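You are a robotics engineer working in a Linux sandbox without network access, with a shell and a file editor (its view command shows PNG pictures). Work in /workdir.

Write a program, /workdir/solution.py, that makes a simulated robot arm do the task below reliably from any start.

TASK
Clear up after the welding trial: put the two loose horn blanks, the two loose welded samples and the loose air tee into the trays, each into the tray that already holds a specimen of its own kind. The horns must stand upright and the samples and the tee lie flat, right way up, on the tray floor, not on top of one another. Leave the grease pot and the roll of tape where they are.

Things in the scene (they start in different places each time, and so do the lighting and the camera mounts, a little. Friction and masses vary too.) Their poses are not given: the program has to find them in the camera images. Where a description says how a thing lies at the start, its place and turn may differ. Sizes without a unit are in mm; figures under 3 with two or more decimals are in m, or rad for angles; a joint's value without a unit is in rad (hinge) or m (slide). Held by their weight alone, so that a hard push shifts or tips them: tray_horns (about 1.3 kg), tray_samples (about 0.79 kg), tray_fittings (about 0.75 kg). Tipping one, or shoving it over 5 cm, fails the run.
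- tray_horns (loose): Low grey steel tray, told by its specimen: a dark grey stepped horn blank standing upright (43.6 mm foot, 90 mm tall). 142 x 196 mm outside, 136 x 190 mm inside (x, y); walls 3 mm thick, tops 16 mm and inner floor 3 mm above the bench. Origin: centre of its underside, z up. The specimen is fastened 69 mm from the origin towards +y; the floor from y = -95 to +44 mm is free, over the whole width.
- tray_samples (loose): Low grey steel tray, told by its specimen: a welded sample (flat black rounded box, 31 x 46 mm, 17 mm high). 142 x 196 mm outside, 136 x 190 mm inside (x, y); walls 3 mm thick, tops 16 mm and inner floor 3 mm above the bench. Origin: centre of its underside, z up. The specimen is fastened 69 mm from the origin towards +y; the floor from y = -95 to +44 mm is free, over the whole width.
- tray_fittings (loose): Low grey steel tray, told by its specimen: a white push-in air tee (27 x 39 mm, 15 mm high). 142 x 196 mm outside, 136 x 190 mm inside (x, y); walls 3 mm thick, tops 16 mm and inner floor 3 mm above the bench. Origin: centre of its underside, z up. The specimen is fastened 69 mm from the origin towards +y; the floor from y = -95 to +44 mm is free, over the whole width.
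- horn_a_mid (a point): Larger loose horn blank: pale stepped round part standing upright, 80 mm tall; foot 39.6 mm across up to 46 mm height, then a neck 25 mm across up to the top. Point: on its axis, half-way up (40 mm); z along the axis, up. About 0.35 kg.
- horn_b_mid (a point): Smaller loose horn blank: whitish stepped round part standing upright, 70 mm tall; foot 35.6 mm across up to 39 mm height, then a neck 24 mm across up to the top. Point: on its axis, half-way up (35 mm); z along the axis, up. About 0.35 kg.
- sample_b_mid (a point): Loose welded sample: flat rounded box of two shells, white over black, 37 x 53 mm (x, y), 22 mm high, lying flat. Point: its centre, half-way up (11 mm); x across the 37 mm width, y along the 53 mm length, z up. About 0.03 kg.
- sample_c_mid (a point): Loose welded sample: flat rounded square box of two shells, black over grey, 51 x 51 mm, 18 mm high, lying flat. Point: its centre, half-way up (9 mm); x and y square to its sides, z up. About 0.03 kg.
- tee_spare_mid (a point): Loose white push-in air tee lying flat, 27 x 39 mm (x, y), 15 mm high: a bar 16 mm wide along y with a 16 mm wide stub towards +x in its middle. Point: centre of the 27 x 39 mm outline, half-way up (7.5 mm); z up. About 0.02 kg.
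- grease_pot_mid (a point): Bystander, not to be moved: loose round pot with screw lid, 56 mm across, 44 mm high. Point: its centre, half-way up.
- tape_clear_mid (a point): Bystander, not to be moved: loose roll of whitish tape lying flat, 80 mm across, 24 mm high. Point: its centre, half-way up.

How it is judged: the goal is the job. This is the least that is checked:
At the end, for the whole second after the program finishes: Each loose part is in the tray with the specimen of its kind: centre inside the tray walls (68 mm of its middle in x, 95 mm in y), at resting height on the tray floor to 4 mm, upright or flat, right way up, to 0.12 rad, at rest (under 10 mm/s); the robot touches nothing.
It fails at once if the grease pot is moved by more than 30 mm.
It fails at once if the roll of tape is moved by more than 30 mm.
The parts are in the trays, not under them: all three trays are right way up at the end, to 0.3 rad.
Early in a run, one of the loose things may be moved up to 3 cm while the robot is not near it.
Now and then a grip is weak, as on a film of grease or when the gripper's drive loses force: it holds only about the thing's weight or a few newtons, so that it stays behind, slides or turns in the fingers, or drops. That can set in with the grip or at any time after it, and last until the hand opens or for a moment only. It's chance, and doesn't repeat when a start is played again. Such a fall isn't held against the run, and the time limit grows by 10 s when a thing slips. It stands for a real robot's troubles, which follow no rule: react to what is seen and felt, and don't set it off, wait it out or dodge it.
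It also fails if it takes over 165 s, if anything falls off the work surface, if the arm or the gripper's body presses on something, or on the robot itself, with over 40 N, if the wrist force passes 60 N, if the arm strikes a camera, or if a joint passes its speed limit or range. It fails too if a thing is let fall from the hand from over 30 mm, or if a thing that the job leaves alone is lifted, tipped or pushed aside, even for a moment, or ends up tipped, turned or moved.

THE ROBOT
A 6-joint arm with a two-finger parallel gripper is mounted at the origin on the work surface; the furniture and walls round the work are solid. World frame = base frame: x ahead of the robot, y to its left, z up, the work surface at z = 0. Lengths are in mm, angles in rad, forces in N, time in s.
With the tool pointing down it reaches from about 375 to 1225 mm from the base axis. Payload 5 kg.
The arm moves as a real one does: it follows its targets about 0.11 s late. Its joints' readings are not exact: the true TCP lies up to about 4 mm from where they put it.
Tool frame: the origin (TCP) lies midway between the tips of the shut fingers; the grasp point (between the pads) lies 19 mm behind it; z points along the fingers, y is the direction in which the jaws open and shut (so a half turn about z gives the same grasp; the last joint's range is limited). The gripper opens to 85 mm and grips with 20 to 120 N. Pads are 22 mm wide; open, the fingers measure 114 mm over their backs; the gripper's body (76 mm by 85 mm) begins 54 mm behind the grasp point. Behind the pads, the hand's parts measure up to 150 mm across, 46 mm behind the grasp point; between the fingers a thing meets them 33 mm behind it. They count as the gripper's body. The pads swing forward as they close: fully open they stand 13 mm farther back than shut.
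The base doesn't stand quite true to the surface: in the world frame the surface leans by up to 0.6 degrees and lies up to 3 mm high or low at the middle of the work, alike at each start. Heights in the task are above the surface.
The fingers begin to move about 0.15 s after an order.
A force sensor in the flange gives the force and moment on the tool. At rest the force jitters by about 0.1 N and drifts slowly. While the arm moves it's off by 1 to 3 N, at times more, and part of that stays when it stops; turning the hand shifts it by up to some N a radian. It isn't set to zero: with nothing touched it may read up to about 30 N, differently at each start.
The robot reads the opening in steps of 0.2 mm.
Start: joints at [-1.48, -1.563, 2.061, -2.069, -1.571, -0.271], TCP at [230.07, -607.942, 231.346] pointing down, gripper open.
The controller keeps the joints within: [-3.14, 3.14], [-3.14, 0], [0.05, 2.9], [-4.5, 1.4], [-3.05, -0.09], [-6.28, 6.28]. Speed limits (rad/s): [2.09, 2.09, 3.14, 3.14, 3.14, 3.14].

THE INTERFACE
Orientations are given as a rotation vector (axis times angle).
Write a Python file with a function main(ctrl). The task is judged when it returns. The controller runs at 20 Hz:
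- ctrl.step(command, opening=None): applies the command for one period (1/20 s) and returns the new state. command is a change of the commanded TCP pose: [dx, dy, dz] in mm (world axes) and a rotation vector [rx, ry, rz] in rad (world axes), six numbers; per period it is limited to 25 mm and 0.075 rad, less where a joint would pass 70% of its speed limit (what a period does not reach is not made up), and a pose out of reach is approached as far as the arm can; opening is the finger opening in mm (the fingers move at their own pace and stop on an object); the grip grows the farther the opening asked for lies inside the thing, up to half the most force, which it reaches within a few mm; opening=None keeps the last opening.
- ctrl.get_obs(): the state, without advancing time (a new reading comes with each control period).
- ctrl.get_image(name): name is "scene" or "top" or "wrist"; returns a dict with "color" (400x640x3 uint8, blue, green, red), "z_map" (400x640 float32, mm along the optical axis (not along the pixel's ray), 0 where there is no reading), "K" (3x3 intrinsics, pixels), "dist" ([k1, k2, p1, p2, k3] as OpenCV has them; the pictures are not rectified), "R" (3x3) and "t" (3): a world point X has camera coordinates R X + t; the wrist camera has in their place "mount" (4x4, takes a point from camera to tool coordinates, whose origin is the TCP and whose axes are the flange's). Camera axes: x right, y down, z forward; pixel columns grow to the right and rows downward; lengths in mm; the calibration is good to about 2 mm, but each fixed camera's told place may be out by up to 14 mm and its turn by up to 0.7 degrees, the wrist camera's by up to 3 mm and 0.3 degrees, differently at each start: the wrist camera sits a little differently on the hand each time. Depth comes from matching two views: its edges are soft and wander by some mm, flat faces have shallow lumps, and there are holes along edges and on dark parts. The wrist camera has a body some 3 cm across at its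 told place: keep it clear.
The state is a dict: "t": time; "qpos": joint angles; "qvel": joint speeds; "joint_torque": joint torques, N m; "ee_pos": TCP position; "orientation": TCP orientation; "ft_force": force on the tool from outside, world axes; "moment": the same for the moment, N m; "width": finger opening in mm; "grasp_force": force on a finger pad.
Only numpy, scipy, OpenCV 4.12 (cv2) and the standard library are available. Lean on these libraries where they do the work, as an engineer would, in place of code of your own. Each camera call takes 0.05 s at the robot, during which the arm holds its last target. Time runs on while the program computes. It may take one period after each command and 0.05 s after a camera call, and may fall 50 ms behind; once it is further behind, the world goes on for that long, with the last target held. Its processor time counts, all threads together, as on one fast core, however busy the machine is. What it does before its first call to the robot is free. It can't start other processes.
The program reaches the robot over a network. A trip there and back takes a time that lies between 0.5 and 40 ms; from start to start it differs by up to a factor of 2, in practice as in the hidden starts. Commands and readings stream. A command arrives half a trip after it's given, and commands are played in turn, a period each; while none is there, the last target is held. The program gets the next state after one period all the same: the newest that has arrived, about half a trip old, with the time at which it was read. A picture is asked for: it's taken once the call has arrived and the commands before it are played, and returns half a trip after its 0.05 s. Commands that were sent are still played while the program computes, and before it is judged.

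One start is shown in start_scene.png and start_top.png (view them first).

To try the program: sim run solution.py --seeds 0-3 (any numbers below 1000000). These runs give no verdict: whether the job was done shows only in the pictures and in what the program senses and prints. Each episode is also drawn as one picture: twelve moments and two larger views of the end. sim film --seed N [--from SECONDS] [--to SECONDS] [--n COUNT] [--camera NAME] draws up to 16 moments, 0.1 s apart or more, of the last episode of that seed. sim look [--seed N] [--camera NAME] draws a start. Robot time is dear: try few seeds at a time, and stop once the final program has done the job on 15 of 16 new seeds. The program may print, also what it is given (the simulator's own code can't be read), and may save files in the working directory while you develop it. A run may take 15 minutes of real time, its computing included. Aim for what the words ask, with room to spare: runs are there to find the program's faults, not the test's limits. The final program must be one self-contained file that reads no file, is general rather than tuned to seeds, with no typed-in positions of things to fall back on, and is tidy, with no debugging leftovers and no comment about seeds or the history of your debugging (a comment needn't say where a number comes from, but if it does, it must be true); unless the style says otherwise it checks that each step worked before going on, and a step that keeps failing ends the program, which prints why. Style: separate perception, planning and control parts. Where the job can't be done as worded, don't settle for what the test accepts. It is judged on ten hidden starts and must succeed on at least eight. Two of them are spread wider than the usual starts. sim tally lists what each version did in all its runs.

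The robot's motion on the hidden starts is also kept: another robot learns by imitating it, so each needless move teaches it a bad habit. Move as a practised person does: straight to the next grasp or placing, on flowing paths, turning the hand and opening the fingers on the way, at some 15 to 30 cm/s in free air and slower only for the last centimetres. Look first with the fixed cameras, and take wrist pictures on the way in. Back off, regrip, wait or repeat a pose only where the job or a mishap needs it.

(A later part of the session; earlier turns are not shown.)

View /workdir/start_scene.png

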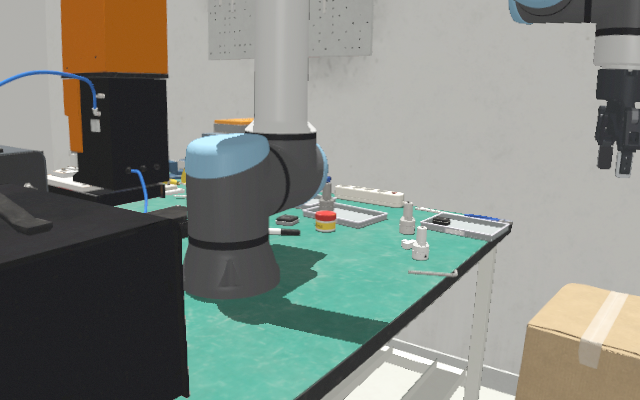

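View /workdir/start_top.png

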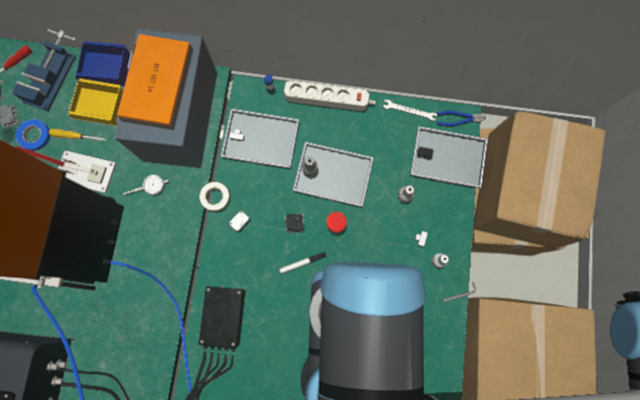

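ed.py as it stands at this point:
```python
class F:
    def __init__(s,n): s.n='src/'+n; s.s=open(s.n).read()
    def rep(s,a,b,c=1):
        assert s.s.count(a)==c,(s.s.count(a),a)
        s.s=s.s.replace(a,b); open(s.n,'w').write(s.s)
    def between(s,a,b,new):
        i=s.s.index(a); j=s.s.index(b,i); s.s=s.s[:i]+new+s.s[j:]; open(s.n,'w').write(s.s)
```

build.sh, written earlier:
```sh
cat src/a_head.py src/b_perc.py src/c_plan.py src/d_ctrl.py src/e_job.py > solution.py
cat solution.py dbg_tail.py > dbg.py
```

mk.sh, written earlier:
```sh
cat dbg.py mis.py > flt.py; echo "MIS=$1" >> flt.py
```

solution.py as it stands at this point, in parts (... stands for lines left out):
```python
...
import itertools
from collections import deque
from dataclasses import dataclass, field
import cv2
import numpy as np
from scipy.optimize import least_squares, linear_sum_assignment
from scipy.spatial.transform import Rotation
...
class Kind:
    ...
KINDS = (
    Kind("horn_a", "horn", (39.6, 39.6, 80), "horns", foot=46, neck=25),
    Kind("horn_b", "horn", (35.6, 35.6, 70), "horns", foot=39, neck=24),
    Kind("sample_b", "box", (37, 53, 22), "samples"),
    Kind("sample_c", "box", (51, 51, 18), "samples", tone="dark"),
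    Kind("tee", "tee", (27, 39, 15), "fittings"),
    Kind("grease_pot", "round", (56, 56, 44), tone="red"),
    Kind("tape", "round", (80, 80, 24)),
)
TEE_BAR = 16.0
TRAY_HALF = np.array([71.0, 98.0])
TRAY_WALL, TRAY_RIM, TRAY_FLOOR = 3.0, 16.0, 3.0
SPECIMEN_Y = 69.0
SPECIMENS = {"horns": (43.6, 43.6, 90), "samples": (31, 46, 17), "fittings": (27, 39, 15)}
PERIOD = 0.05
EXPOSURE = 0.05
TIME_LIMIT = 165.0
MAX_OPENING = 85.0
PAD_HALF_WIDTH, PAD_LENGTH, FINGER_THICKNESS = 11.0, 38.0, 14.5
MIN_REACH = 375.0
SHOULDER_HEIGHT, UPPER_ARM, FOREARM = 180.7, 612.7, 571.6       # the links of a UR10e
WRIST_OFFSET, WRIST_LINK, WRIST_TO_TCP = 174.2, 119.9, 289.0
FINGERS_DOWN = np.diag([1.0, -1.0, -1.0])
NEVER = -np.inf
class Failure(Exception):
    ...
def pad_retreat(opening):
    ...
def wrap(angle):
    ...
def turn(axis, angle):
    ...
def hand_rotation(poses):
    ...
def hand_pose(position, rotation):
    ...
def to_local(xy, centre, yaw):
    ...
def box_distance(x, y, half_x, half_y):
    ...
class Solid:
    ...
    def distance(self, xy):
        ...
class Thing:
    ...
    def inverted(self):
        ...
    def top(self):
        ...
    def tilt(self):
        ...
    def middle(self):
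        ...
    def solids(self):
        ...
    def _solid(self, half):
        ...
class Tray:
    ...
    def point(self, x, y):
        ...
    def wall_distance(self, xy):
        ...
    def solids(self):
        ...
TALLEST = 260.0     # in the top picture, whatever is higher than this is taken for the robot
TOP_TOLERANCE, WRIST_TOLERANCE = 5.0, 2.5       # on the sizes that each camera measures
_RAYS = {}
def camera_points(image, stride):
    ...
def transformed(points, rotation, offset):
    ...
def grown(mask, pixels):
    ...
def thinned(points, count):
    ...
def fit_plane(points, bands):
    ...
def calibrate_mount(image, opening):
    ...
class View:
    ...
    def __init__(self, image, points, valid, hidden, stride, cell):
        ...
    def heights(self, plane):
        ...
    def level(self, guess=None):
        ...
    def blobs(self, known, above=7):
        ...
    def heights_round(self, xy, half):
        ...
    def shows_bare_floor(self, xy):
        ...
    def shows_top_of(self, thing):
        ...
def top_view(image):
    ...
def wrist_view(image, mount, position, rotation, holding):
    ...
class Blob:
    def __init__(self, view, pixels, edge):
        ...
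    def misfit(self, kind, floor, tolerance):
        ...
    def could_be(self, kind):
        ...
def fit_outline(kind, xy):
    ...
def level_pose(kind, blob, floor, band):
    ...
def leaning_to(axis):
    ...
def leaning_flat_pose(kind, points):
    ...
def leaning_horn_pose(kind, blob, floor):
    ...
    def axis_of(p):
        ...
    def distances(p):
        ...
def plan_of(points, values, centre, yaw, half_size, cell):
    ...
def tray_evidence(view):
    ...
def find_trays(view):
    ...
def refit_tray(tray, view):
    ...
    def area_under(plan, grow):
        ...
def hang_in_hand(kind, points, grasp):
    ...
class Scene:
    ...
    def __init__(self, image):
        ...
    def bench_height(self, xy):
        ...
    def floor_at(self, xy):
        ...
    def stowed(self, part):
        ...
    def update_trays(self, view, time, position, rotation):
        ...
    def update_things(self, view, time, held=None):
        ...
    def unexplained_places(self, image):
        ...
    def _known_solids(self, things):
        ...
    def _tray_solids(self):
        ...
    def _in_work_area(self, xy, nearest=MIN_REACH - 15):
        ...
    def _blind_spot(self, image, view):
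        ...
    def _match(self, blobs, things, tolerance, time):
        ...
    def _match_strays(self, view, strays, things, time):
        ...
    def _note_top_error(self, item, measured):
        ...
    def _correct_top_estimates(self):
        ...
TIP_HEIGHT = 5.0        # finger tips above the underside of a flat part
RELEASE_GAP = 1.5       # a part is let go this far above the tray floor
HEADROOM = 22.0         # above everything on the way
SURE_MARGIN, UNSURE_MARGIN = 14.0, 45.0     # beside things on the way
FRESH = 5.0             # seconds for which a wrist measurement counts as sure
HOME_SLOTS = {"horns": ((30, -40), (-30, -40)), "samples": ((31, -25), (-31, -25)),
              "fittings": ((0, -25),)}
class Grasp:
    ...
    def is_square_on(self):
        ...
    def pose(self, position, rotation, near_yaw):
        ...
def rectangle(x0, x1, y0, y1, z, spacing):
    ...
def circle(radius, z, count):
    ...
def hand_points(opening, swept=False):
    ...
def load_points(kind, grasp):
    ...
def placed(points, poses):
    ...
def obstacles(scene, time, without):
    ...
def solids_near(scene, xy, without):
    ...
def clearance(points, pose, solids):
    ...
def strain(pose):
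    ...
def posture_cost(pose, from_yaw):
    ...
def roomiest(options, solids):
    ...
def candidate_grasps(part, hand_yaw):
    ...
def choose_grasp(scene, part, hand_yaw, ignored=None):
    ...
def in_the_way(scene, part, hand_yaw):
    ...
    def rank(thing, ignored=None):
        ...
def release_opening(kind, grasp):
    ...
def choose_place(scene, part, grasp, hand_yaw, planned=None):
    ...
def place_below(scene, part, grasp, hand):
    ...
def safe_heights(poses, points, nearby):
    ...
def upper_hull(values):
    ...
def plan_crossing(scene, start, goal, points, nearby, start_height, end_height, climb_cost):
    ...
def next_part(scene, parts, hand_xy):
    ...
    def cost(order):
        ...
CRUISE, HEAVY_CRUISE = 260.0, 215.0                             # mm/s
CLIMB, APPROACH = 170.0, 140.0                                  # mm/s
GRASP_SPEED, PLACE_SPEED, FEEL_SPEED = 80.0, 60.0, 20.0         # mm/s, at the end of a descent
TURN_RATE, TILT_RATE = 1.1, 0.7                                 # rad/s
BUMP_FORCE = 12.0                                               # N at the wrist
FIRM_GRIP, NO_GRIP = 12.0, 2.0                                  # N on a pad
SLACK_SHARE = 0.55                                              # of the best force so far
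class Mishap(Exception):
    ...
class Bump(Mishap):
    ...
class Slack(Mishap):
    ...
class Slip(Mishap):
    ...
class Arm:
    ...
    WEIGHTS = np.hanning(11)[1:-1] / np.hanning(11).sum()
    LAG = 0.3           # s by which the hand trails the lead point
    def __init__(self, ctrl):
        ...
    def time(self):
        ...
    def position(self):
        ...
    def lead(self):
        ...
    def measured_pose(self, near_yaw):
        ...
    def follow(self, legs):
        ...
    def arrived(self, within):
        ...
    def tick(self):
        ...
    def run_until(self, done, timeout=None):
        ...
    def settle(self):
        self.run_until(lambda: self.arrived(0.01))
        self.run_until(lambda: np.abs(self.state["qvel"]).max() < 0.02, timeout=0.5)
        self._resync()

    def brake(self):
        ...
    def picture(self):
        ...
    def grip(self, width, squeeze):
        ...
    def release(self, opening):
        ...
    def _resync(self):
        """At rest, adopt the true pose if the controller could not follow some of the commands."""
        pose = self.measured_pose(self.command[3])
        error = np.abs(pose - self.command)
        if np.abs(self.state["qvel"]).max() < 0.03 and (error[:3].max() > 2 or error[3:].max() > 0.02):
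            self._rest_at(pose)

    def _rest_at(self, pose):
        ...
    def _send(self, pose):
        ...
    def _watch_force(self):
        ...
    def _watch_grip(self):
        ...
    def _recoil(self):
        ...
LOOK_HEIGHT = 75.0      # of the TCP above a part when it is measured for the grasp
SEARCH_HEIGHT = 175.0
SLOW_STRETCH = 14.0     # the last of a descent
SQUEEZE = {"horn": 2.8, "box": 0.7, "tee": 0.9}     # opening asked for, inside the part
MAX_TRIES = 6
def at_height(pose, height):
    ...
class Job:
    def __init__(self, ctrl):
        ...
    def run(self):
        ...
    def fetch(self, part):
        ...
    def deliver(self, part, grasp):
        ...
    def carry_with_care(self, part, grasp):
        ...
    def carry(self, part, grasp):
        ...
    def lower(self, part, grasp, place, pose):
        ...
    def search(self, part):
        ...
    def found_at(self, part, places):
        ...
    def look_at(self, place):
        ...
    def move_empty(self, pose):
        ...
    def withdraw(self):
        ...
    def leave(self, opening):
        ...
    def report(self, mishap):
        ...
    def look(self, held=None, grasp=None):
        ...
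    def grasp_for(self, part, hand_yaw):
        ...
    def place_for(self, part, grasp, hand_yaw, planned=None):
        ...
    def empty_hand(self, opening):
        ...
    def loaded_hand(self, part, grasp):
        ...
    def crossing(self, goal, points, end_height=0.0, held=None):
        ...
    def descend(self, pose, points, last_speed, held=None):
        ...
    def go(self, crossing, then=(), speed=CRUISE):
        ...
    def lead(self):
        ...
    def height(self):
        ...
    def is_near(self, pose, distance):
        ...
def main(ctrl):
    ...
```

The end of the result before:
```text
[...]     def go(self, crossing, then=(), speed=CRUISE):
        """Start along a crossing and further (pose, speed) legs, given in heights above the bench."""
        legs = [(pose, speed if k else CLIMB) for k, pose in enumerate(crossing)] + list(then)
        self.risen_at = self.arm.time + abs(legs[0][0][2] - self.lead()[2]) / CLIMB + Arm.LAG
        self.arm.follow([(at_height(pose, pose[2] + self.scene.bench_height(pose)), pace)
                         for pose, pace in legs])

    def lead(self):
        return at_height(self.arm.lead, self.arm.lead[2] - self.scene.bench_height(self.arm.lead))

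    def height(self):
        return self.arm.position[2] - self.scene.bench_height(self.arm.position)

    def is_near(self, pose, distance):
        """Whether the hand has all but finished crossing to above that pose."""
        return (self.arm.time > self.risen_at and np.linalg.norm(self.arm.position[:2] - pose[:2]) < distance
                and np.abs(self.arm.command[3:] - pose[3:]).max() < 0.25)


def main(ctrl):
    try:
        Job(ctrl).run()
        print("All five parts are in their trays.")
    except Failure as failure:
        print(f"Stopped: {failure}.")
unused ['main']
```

```bash
cd /workdir; python3 - <<'E'
from ed import F
f=F('d_ctrl.py')
f.rep('''.max() < 0.03 and (error[:3].max() > 2 or''','''.max() < 0.012 and (error[:3].max() > 3 or''')
f.rep('''.max() < 0.02, timeout=0.5)''','''.max() < 0.012, timeout=0.5)''')
E
sh build.sh; sim run solution.py --seeds 100-107 | tee o1.txt
cat > mont.py <<'E'
import re,sys,cv2,numpy as np
o=[]
for s,p in re.findall(r'seed (\d+) drawn, picture: (\S+)',open(sys.argv[1]).read()):
    im=cv2.imread(p); t=cv2.resize(im[740:1010,740:1110],None,fx=1.5,fy=1.5,interpolation=cv2.INTER_CUBIC); w=cv2.resize(im[675:,:600],(400,405))
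    cv2.putText(t,s,(5,25),0,.9,(0,255,255),2); o.append(np.hstack([t,w]))
cv2.imwrite('m.png',np.vstack([np.hstack(o[i:i+2]) for i in range(0,len(o),2)]))
E
python3 mont.py o1.txt
```

View /workdir/m.png

```text
seed 100: ran (31.77 s, 0.2 s of it while the program computed)
  peaks (forces smoothed over 0.04 s; joint_speed as a share of its limit): {'wrist_N': 5.0, 'joint_speed': 0.45}
  printed:
    All five parts are in their trays.
seed 101: ran (28.83 s, 0.21 s of it while the program computed)
  peaks (forces smoothed over 0.04 s; joint_speed as a share of its limit): {'wrist_N': 4.82, 'joint_speed': 0.28}
  printed:
    All five parts are in their trays.
seed 102: ran (32.58 s, 0.3 s of it while the program computed)
  peaks (forces smoothed over 0.04 s; joint_speed as a share of its limit): {'wrist_N': 4.41, 'joint_speed': 0.39}
  printed:
    All five parts are in their trays.
seed 103: ran (29.85 s, 0.46 s of it while the program computed)
  peaks (forces smoothed over 0.04 s; joint_speed as a share of its limit): {'wrist_N': 5.8, 'joint_speed': 0.28}
  printed:
    All five parts are in their trays.
seed 104: ran (32.32 s, 0.52 s of it while the program computed)
  peaks (forces smoothed over 0.04 s; joint_speed as a share of its limit): {'wrist_N': 4.42, 'joint_speed': 0.3}
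  printed:
    All five parts are in their trays.
seed 105: ran (27.05 s, 0.38 s of it while the program computed)
  peaks (forces smoothed over 0.04 s; joint_speed as a share of its limit): {'wrist_N': 5.49, 'joint_speed': 0.44}
  printed:
    All five parts are in their trays.
seed 106: ran (31.71 s, 0.24 s of it while the program computed)
  peaks (forces smoothed over 0.04 s; joint_speed as a share of its limit): {'wrist_N': 5.11, 'joint_speed': 0.29}
  printed:
    All five parts are in their trays.
seed 107: ran (31.24 s, 0.25 s of it while the program computed)
  peaks (forces smoothed over 0.04 s; joint_speed as a share of its limit): {'wrist_N': 5.65, 'joint_speed': 0.46}
  printed:
    All five parts are in their trays.
seed 100 drawn, picture: /workdir/pics/film_51_100.png
seed 101 drawn, picture: /workdir/pics/film_51_101.png
seed 102 drawn, picture: /workdir/pics/film_51_102.png
seed 103 drawn, picture: /workdir/pics/film_51_103.png
seed 104 drawn, picture: /workdir/pics/film_51_104.png
seed 105 drawn, picture: /workdir/pics/film_51_105.png
seed 106 drawn, picture: /workdir/pics/film_51_106.png
seed 107 drawn, picture: /workdir/pics/film_51_107.png
8 run
```

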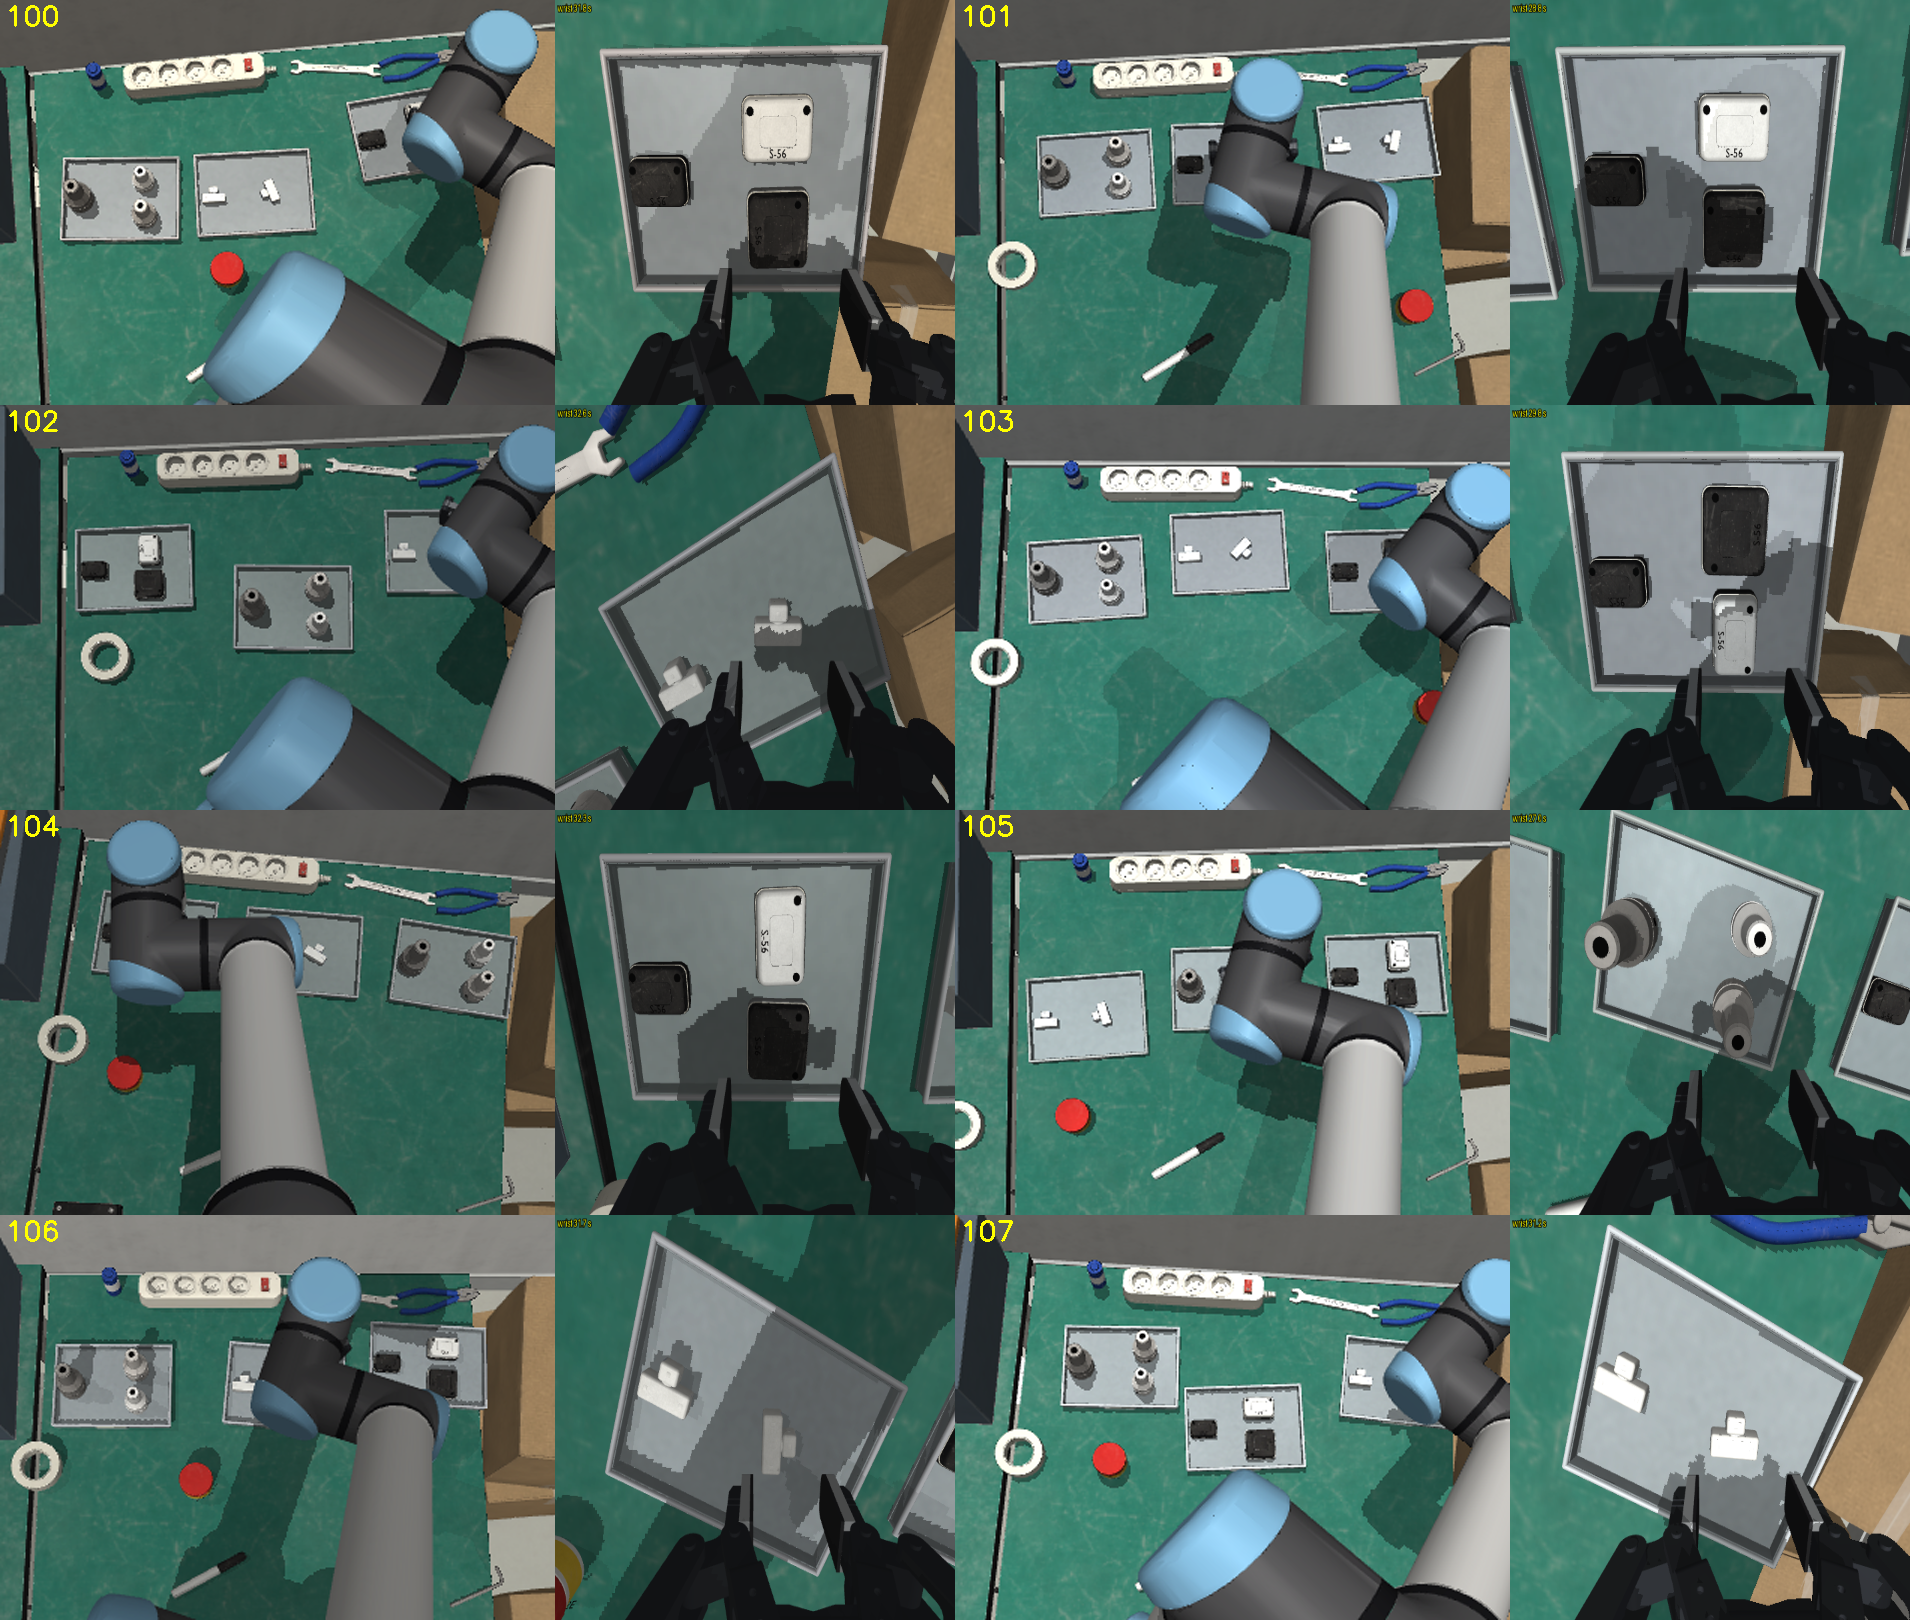

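```bash
cd /workdir; sim run solution.py --seeds 108-115 | tee o2.txt; python3 mont.py o2.txt; sim film --seed 100 --n 4 --camera top; sim tally | tail -8
```

View /workdir/m.png

```text
seed 108: ran (27.35 s, 0.17 s of it while the program computed)
  peaks (forces smoothed over 0.04 s; joint_speed as a share of its limit): {'wrist_N': 5.87, 'joint_speed': 0.25}
  printed:
    All five parts are in their trays.
seed 109: ran (28.8 s, 0.22 s of it while the program computed)
  peaks (forces smoothed over 0.04 s; joint_speed as a share of its limit): {'wrist_N': 4.53, 'joint_speed': 0.49}
  printed:
    All five parts are in their trays.
seed 110: ran (28.71 s, 0.27 s of it while the program computed)
  peaks (forces smoothed over 0.04 s; joint_speed as a share of its limit): {'wrist_N': 6.54, 'joint_speed': 0.36}
  printed:
    All five parts are in their trays.
seed 111: ran (30.66 s, 0.28 s of it while the program computed)
  peaks (forces smoothed over 0.04 s; joint_speed as a share of its limit): {'wrist_N': 5.65, 'joint_speed': 0.24}
  printed:
    All five parts are in their trays.
seed 112: ran (31.78 s, 0.21 s of it while the program computed)
  peaks (forces smoothed over 0.04 s; joint_speed as a share of its limit): {'wrist_N': 5.16, 'joint_speed': 0.35}
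  printed:
    All five parts are in their trays.
seed 113: ran (30.11 s, 0.15 s of it while the program computed)
  peaks (forces smoothed over 0.04 s; joint_speed as a share of its limit): {'wrist_N': 7.7, 'joint_speed': 0.29}
  printed:
    All five parts are in their trays.
seed 114: ran (30.79 s, 0.37 s of it while the program computed)
  peaks (forces smoothed over 0.04 s; joint_speed as a share of its limit): {'wrist_N': 4.65, 'joint_speed': 0.33}
  printed:
    All five parts are in their trays.
seed 115: ran (29.12 s, 0.33 s of it while the program computed)
  peaks (forces smoothed over 0.04 s; joint_speed as a share of its limit): {'wrist_N': 5.11, 'joint_speed': 0.28}
  printed:
    All five parts are in their trays.
seed 108 drawn, picture: /workdir/pics/film_59_108.png
seed 109 drawn, picture: /workdir/pics/film_59_109.png
seed 110 drawn, picture: /workdir/pics/film_59_110.png
seed 111 drawn, picture: /workdir/pics/film_59_111.png
seed 112 drawn, picture: /workdir/pics/film_59_112.png
seed 113 drawn, picture: /workdir/pics/film_59_113.png
seed 114 drawn, picture: /workdir/pics/film_59_114.png
seed 115 drawn, picture: /workdir/pics/film_59_115.png
8 run
picture: /workdir/pics/part_2_100.png
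version 12, dbg.py: 8 runs, on seeds 5-12; peak wrist force 6 N, highest fall 0 mm, largest shift of a thing to be left alone 0 mm
version 13, flt.py: 1 runs, on seeds 1; peak wrist force 5 N, highest fall 12 mm, largest shift of a thing to be left alone 0 mm
version 14, flt.py: 2 runs, on seeds 1-2; peak wrist force 5 N, highest fall 30 mm, largest shift of a thing to be left alone 0 mm
version 15, flt.py: 2 runs, on seeds 1-2; peak wrist force 5 N, highest fall 25 mm, largest shift of a thing to be left alone 0 mm
version 16, flt.py: 2 runs, on seeds 1,4; peak wrist force 7 N, highest fall 33 mm, largest shift of a thing to be left alone 0 mm
version 17, flt.py: 1 runs, on seeds 1; peak wrist force 5 N, highest fall 0 mm, largest shift of a thing to be left alone 0 mm
version 18, flt.py: 1 runs, on seeds 4; peak wrist force 5 N, highest fall 40 mm, largest shift of a thing to be left alone 0 mm
version 19, solution.py as it stands: 16 runs, on seeds 100-115; peak wrist force 8 N, highest fall 0 mm, largest shift of a thing to be left alone 0 mm
```

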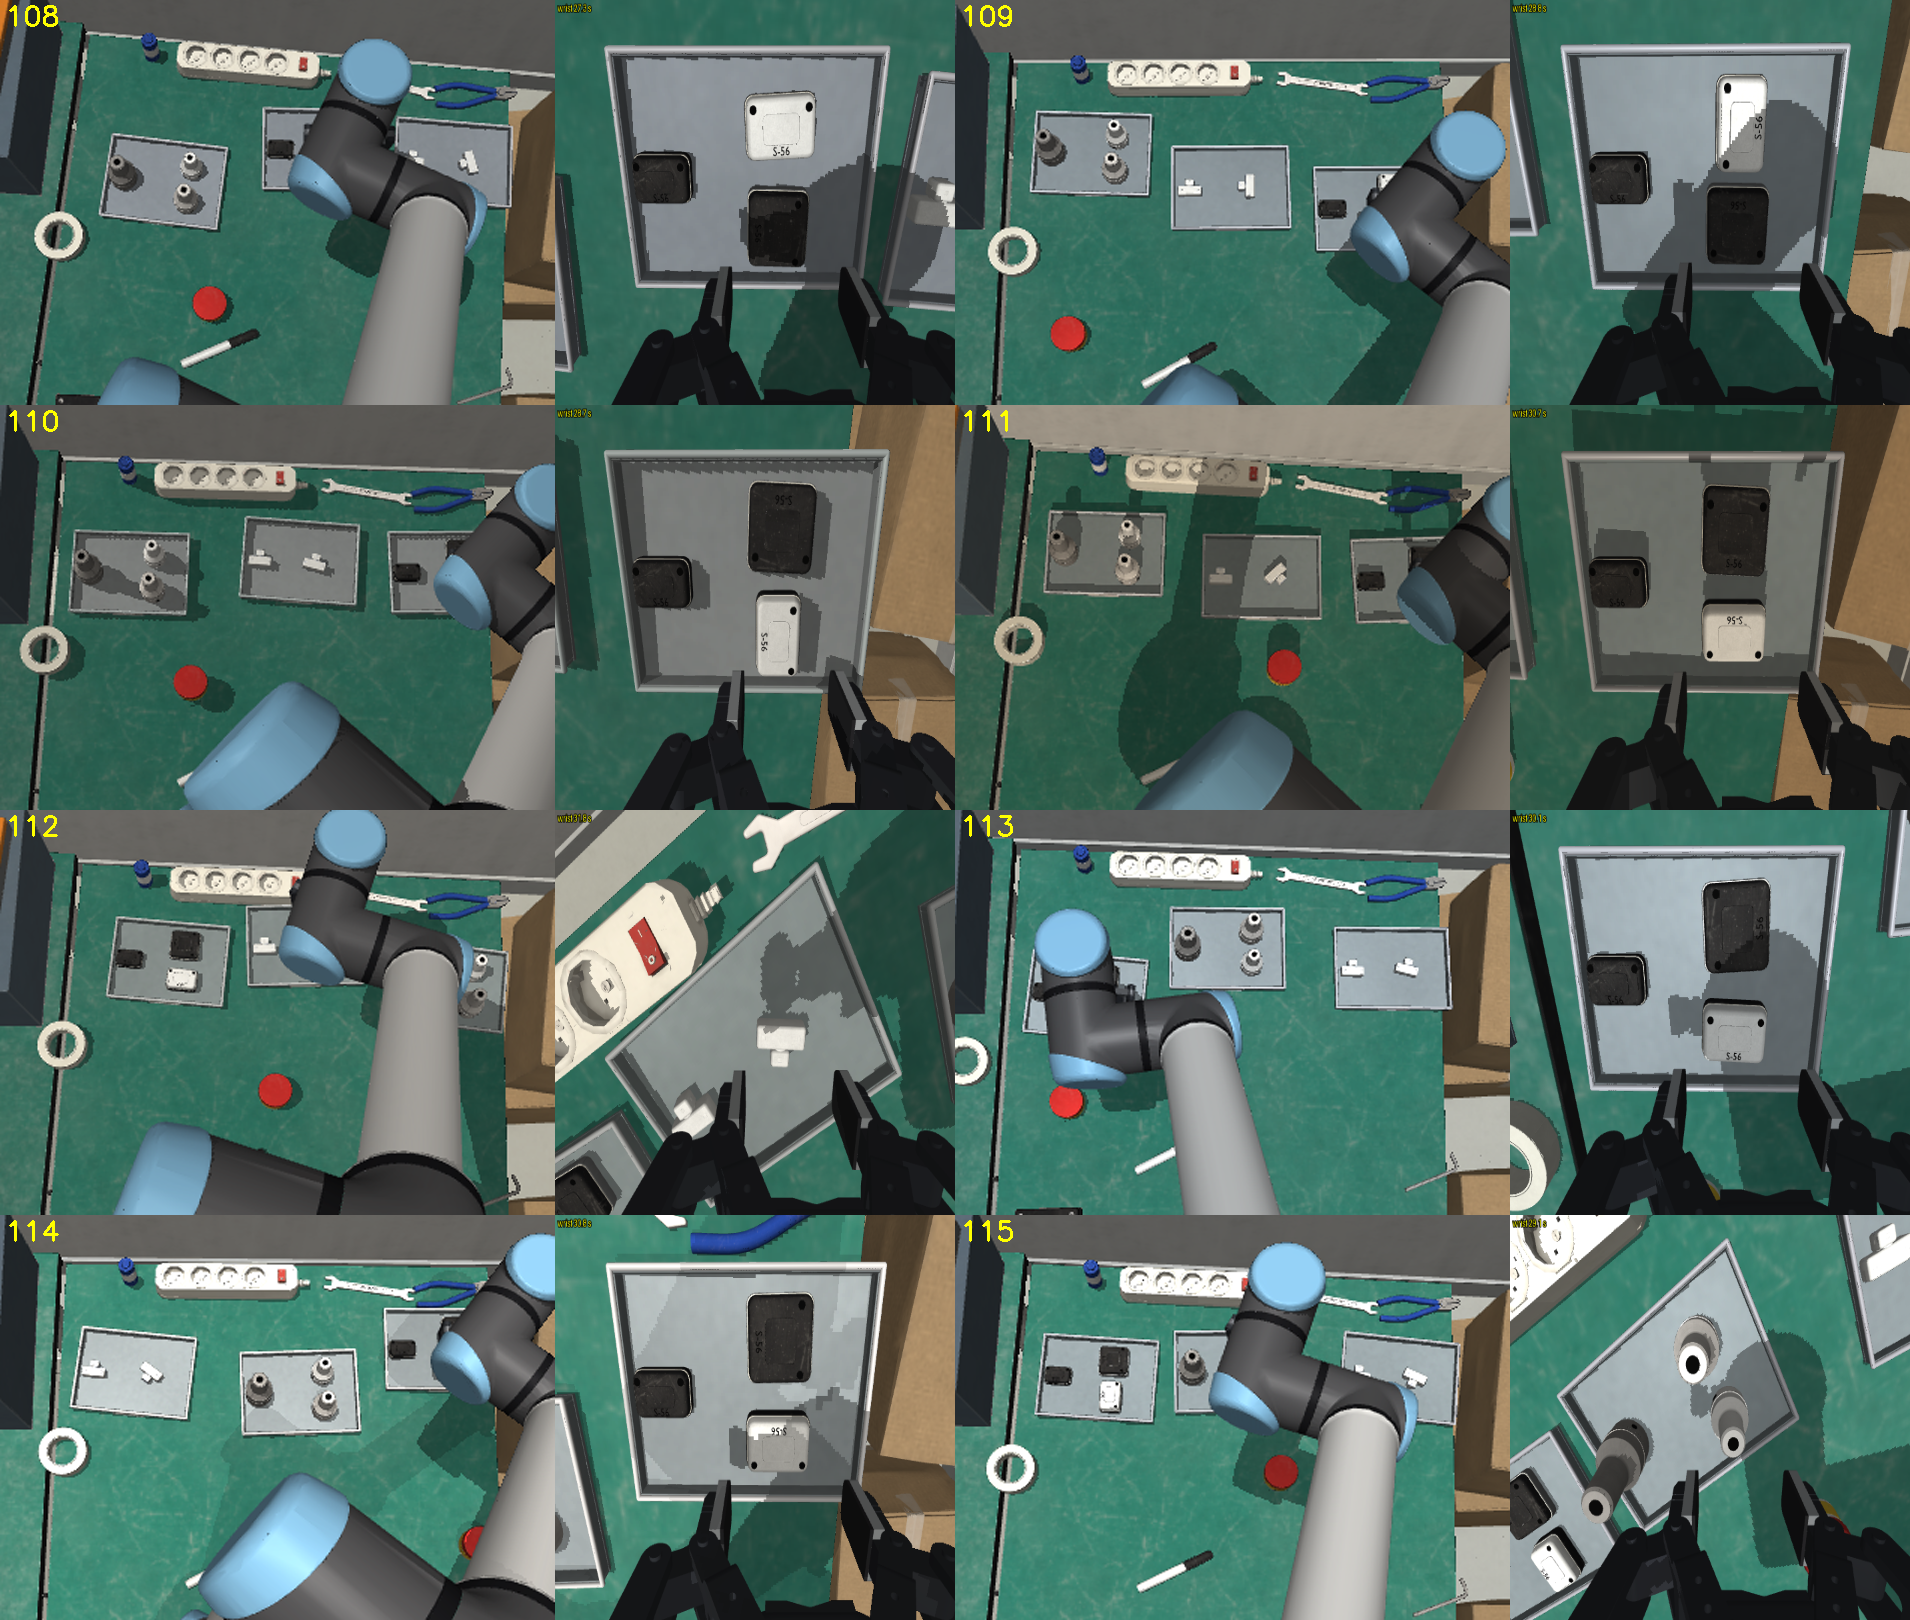

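View /workdir/pics/part_2_100.png

```bash
cd /workdir; sim tally; mkdir -p dev; mv src keep d build.sh mk.sh o?.txt m*.png dev/; for f in *.py; do [ $f = solution.py ] || mv $f dev/; done; rm -rf __pycache__; ls; grep -nE "open\(|pickle|seed" solution.py
```

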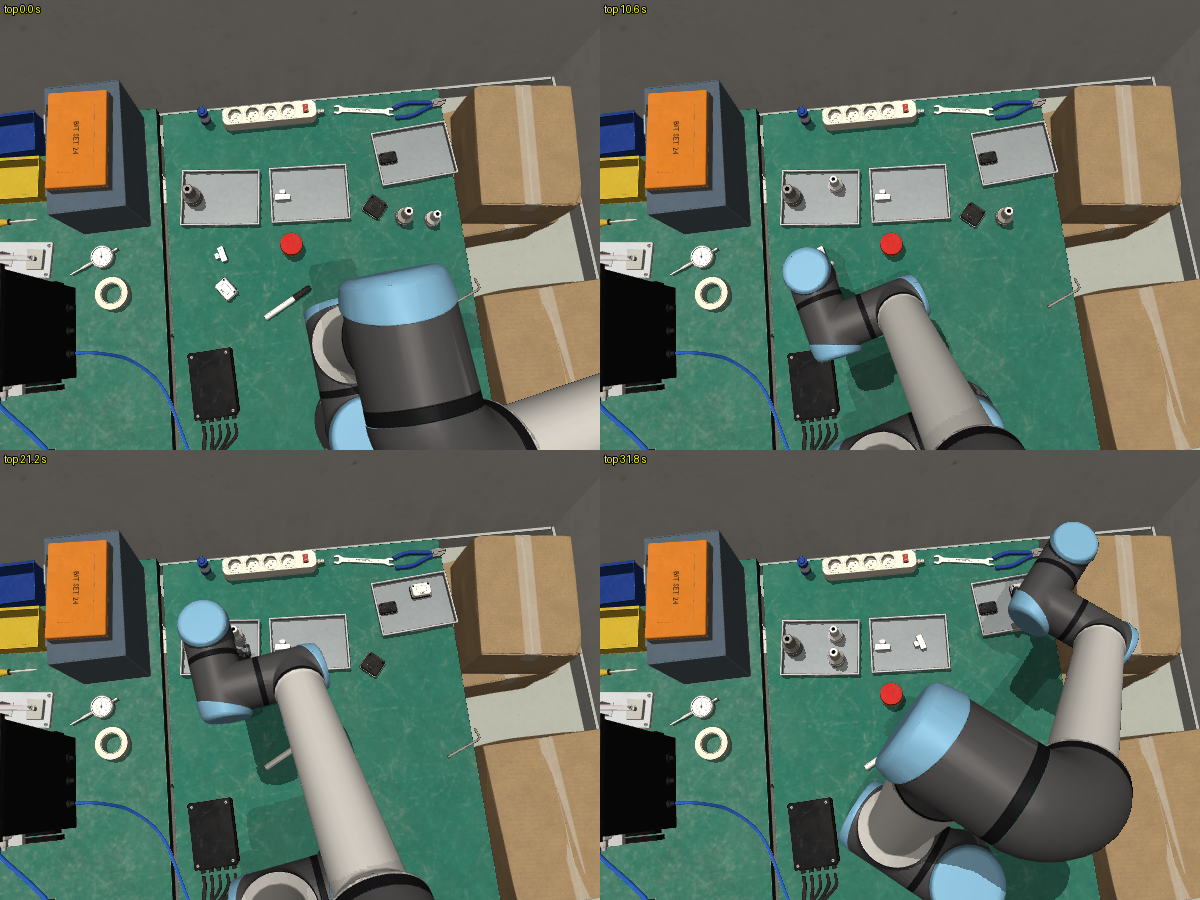

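```text
versions 1-7: 18 runs
version 8, dbg.py: 4 runs, on seeds 1-4; peak wrist force 6 N, highest fall 0 mm, largest shift of a thing to be left alone 0 mm
version 9, flt.py: 2 runs, on seeds 1-2; peak wrist force 63 N, highest fall 15 mm, largest shift of a thing to be left alone 0 mm
version 10, flt.py: 1 runs, on seeds 3; peak wrist force 46 N, highest fall 0 mm, largest shift of a thing to be left alone 0 mm
version 11, flt.py: 1 runs, on seeds 3; peak wrist force 7 N, highest fall 5 mm, largest shift of a thing to be left alone 0 mm
version 12, dbg.py: 8 runs, on seeds 5-12; peak wrist force 6 N, highest fall 0 mm, largest shift of a thing to be left alone 0 mm
version 13, flt.py: 1 runs, on seeds 1; peak wrist force 5 N, highest fall 12 mm, largest shift of a thing to be left alone 0 mm
version 14, flt.py: 2 runs, on seeds 1-2; peak wrist force 5 N, highest fall 30 mm, largest shift of a thing to be left alone 0 mm
version 15, flt.py: 2 runs, on seeds 1-2; peak wrist force 5 N, highest fall 25 mm, largest shift of a thing to be left alone 0 mm
version 16, flt.py: 2 runs, on seeds 1,4; peak wrist force 7 N, highest fall 33 mm, largest shift of a thing to be left alone 0 mm
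version 17, flt.py: 1 runs, on seeds 1; peak wrist force 5 N, highest fall 0 mm, largest shift of a thing to be left alone 0 mm
version 18, flt.py: 1 runs, on seeds 4; peak wrist force 5 N, highest fall 40 mm, largest shift of a thing to be left alone 0 mm
version 19, solution.py as it stands: 16 runs, on seeds 100-115; peak wrist force 8 N, highest fall 0 mm, largest shift of a thing to be left alone 0 mm
dev
pics
solution.py
start_scene.png
start_top.png
```

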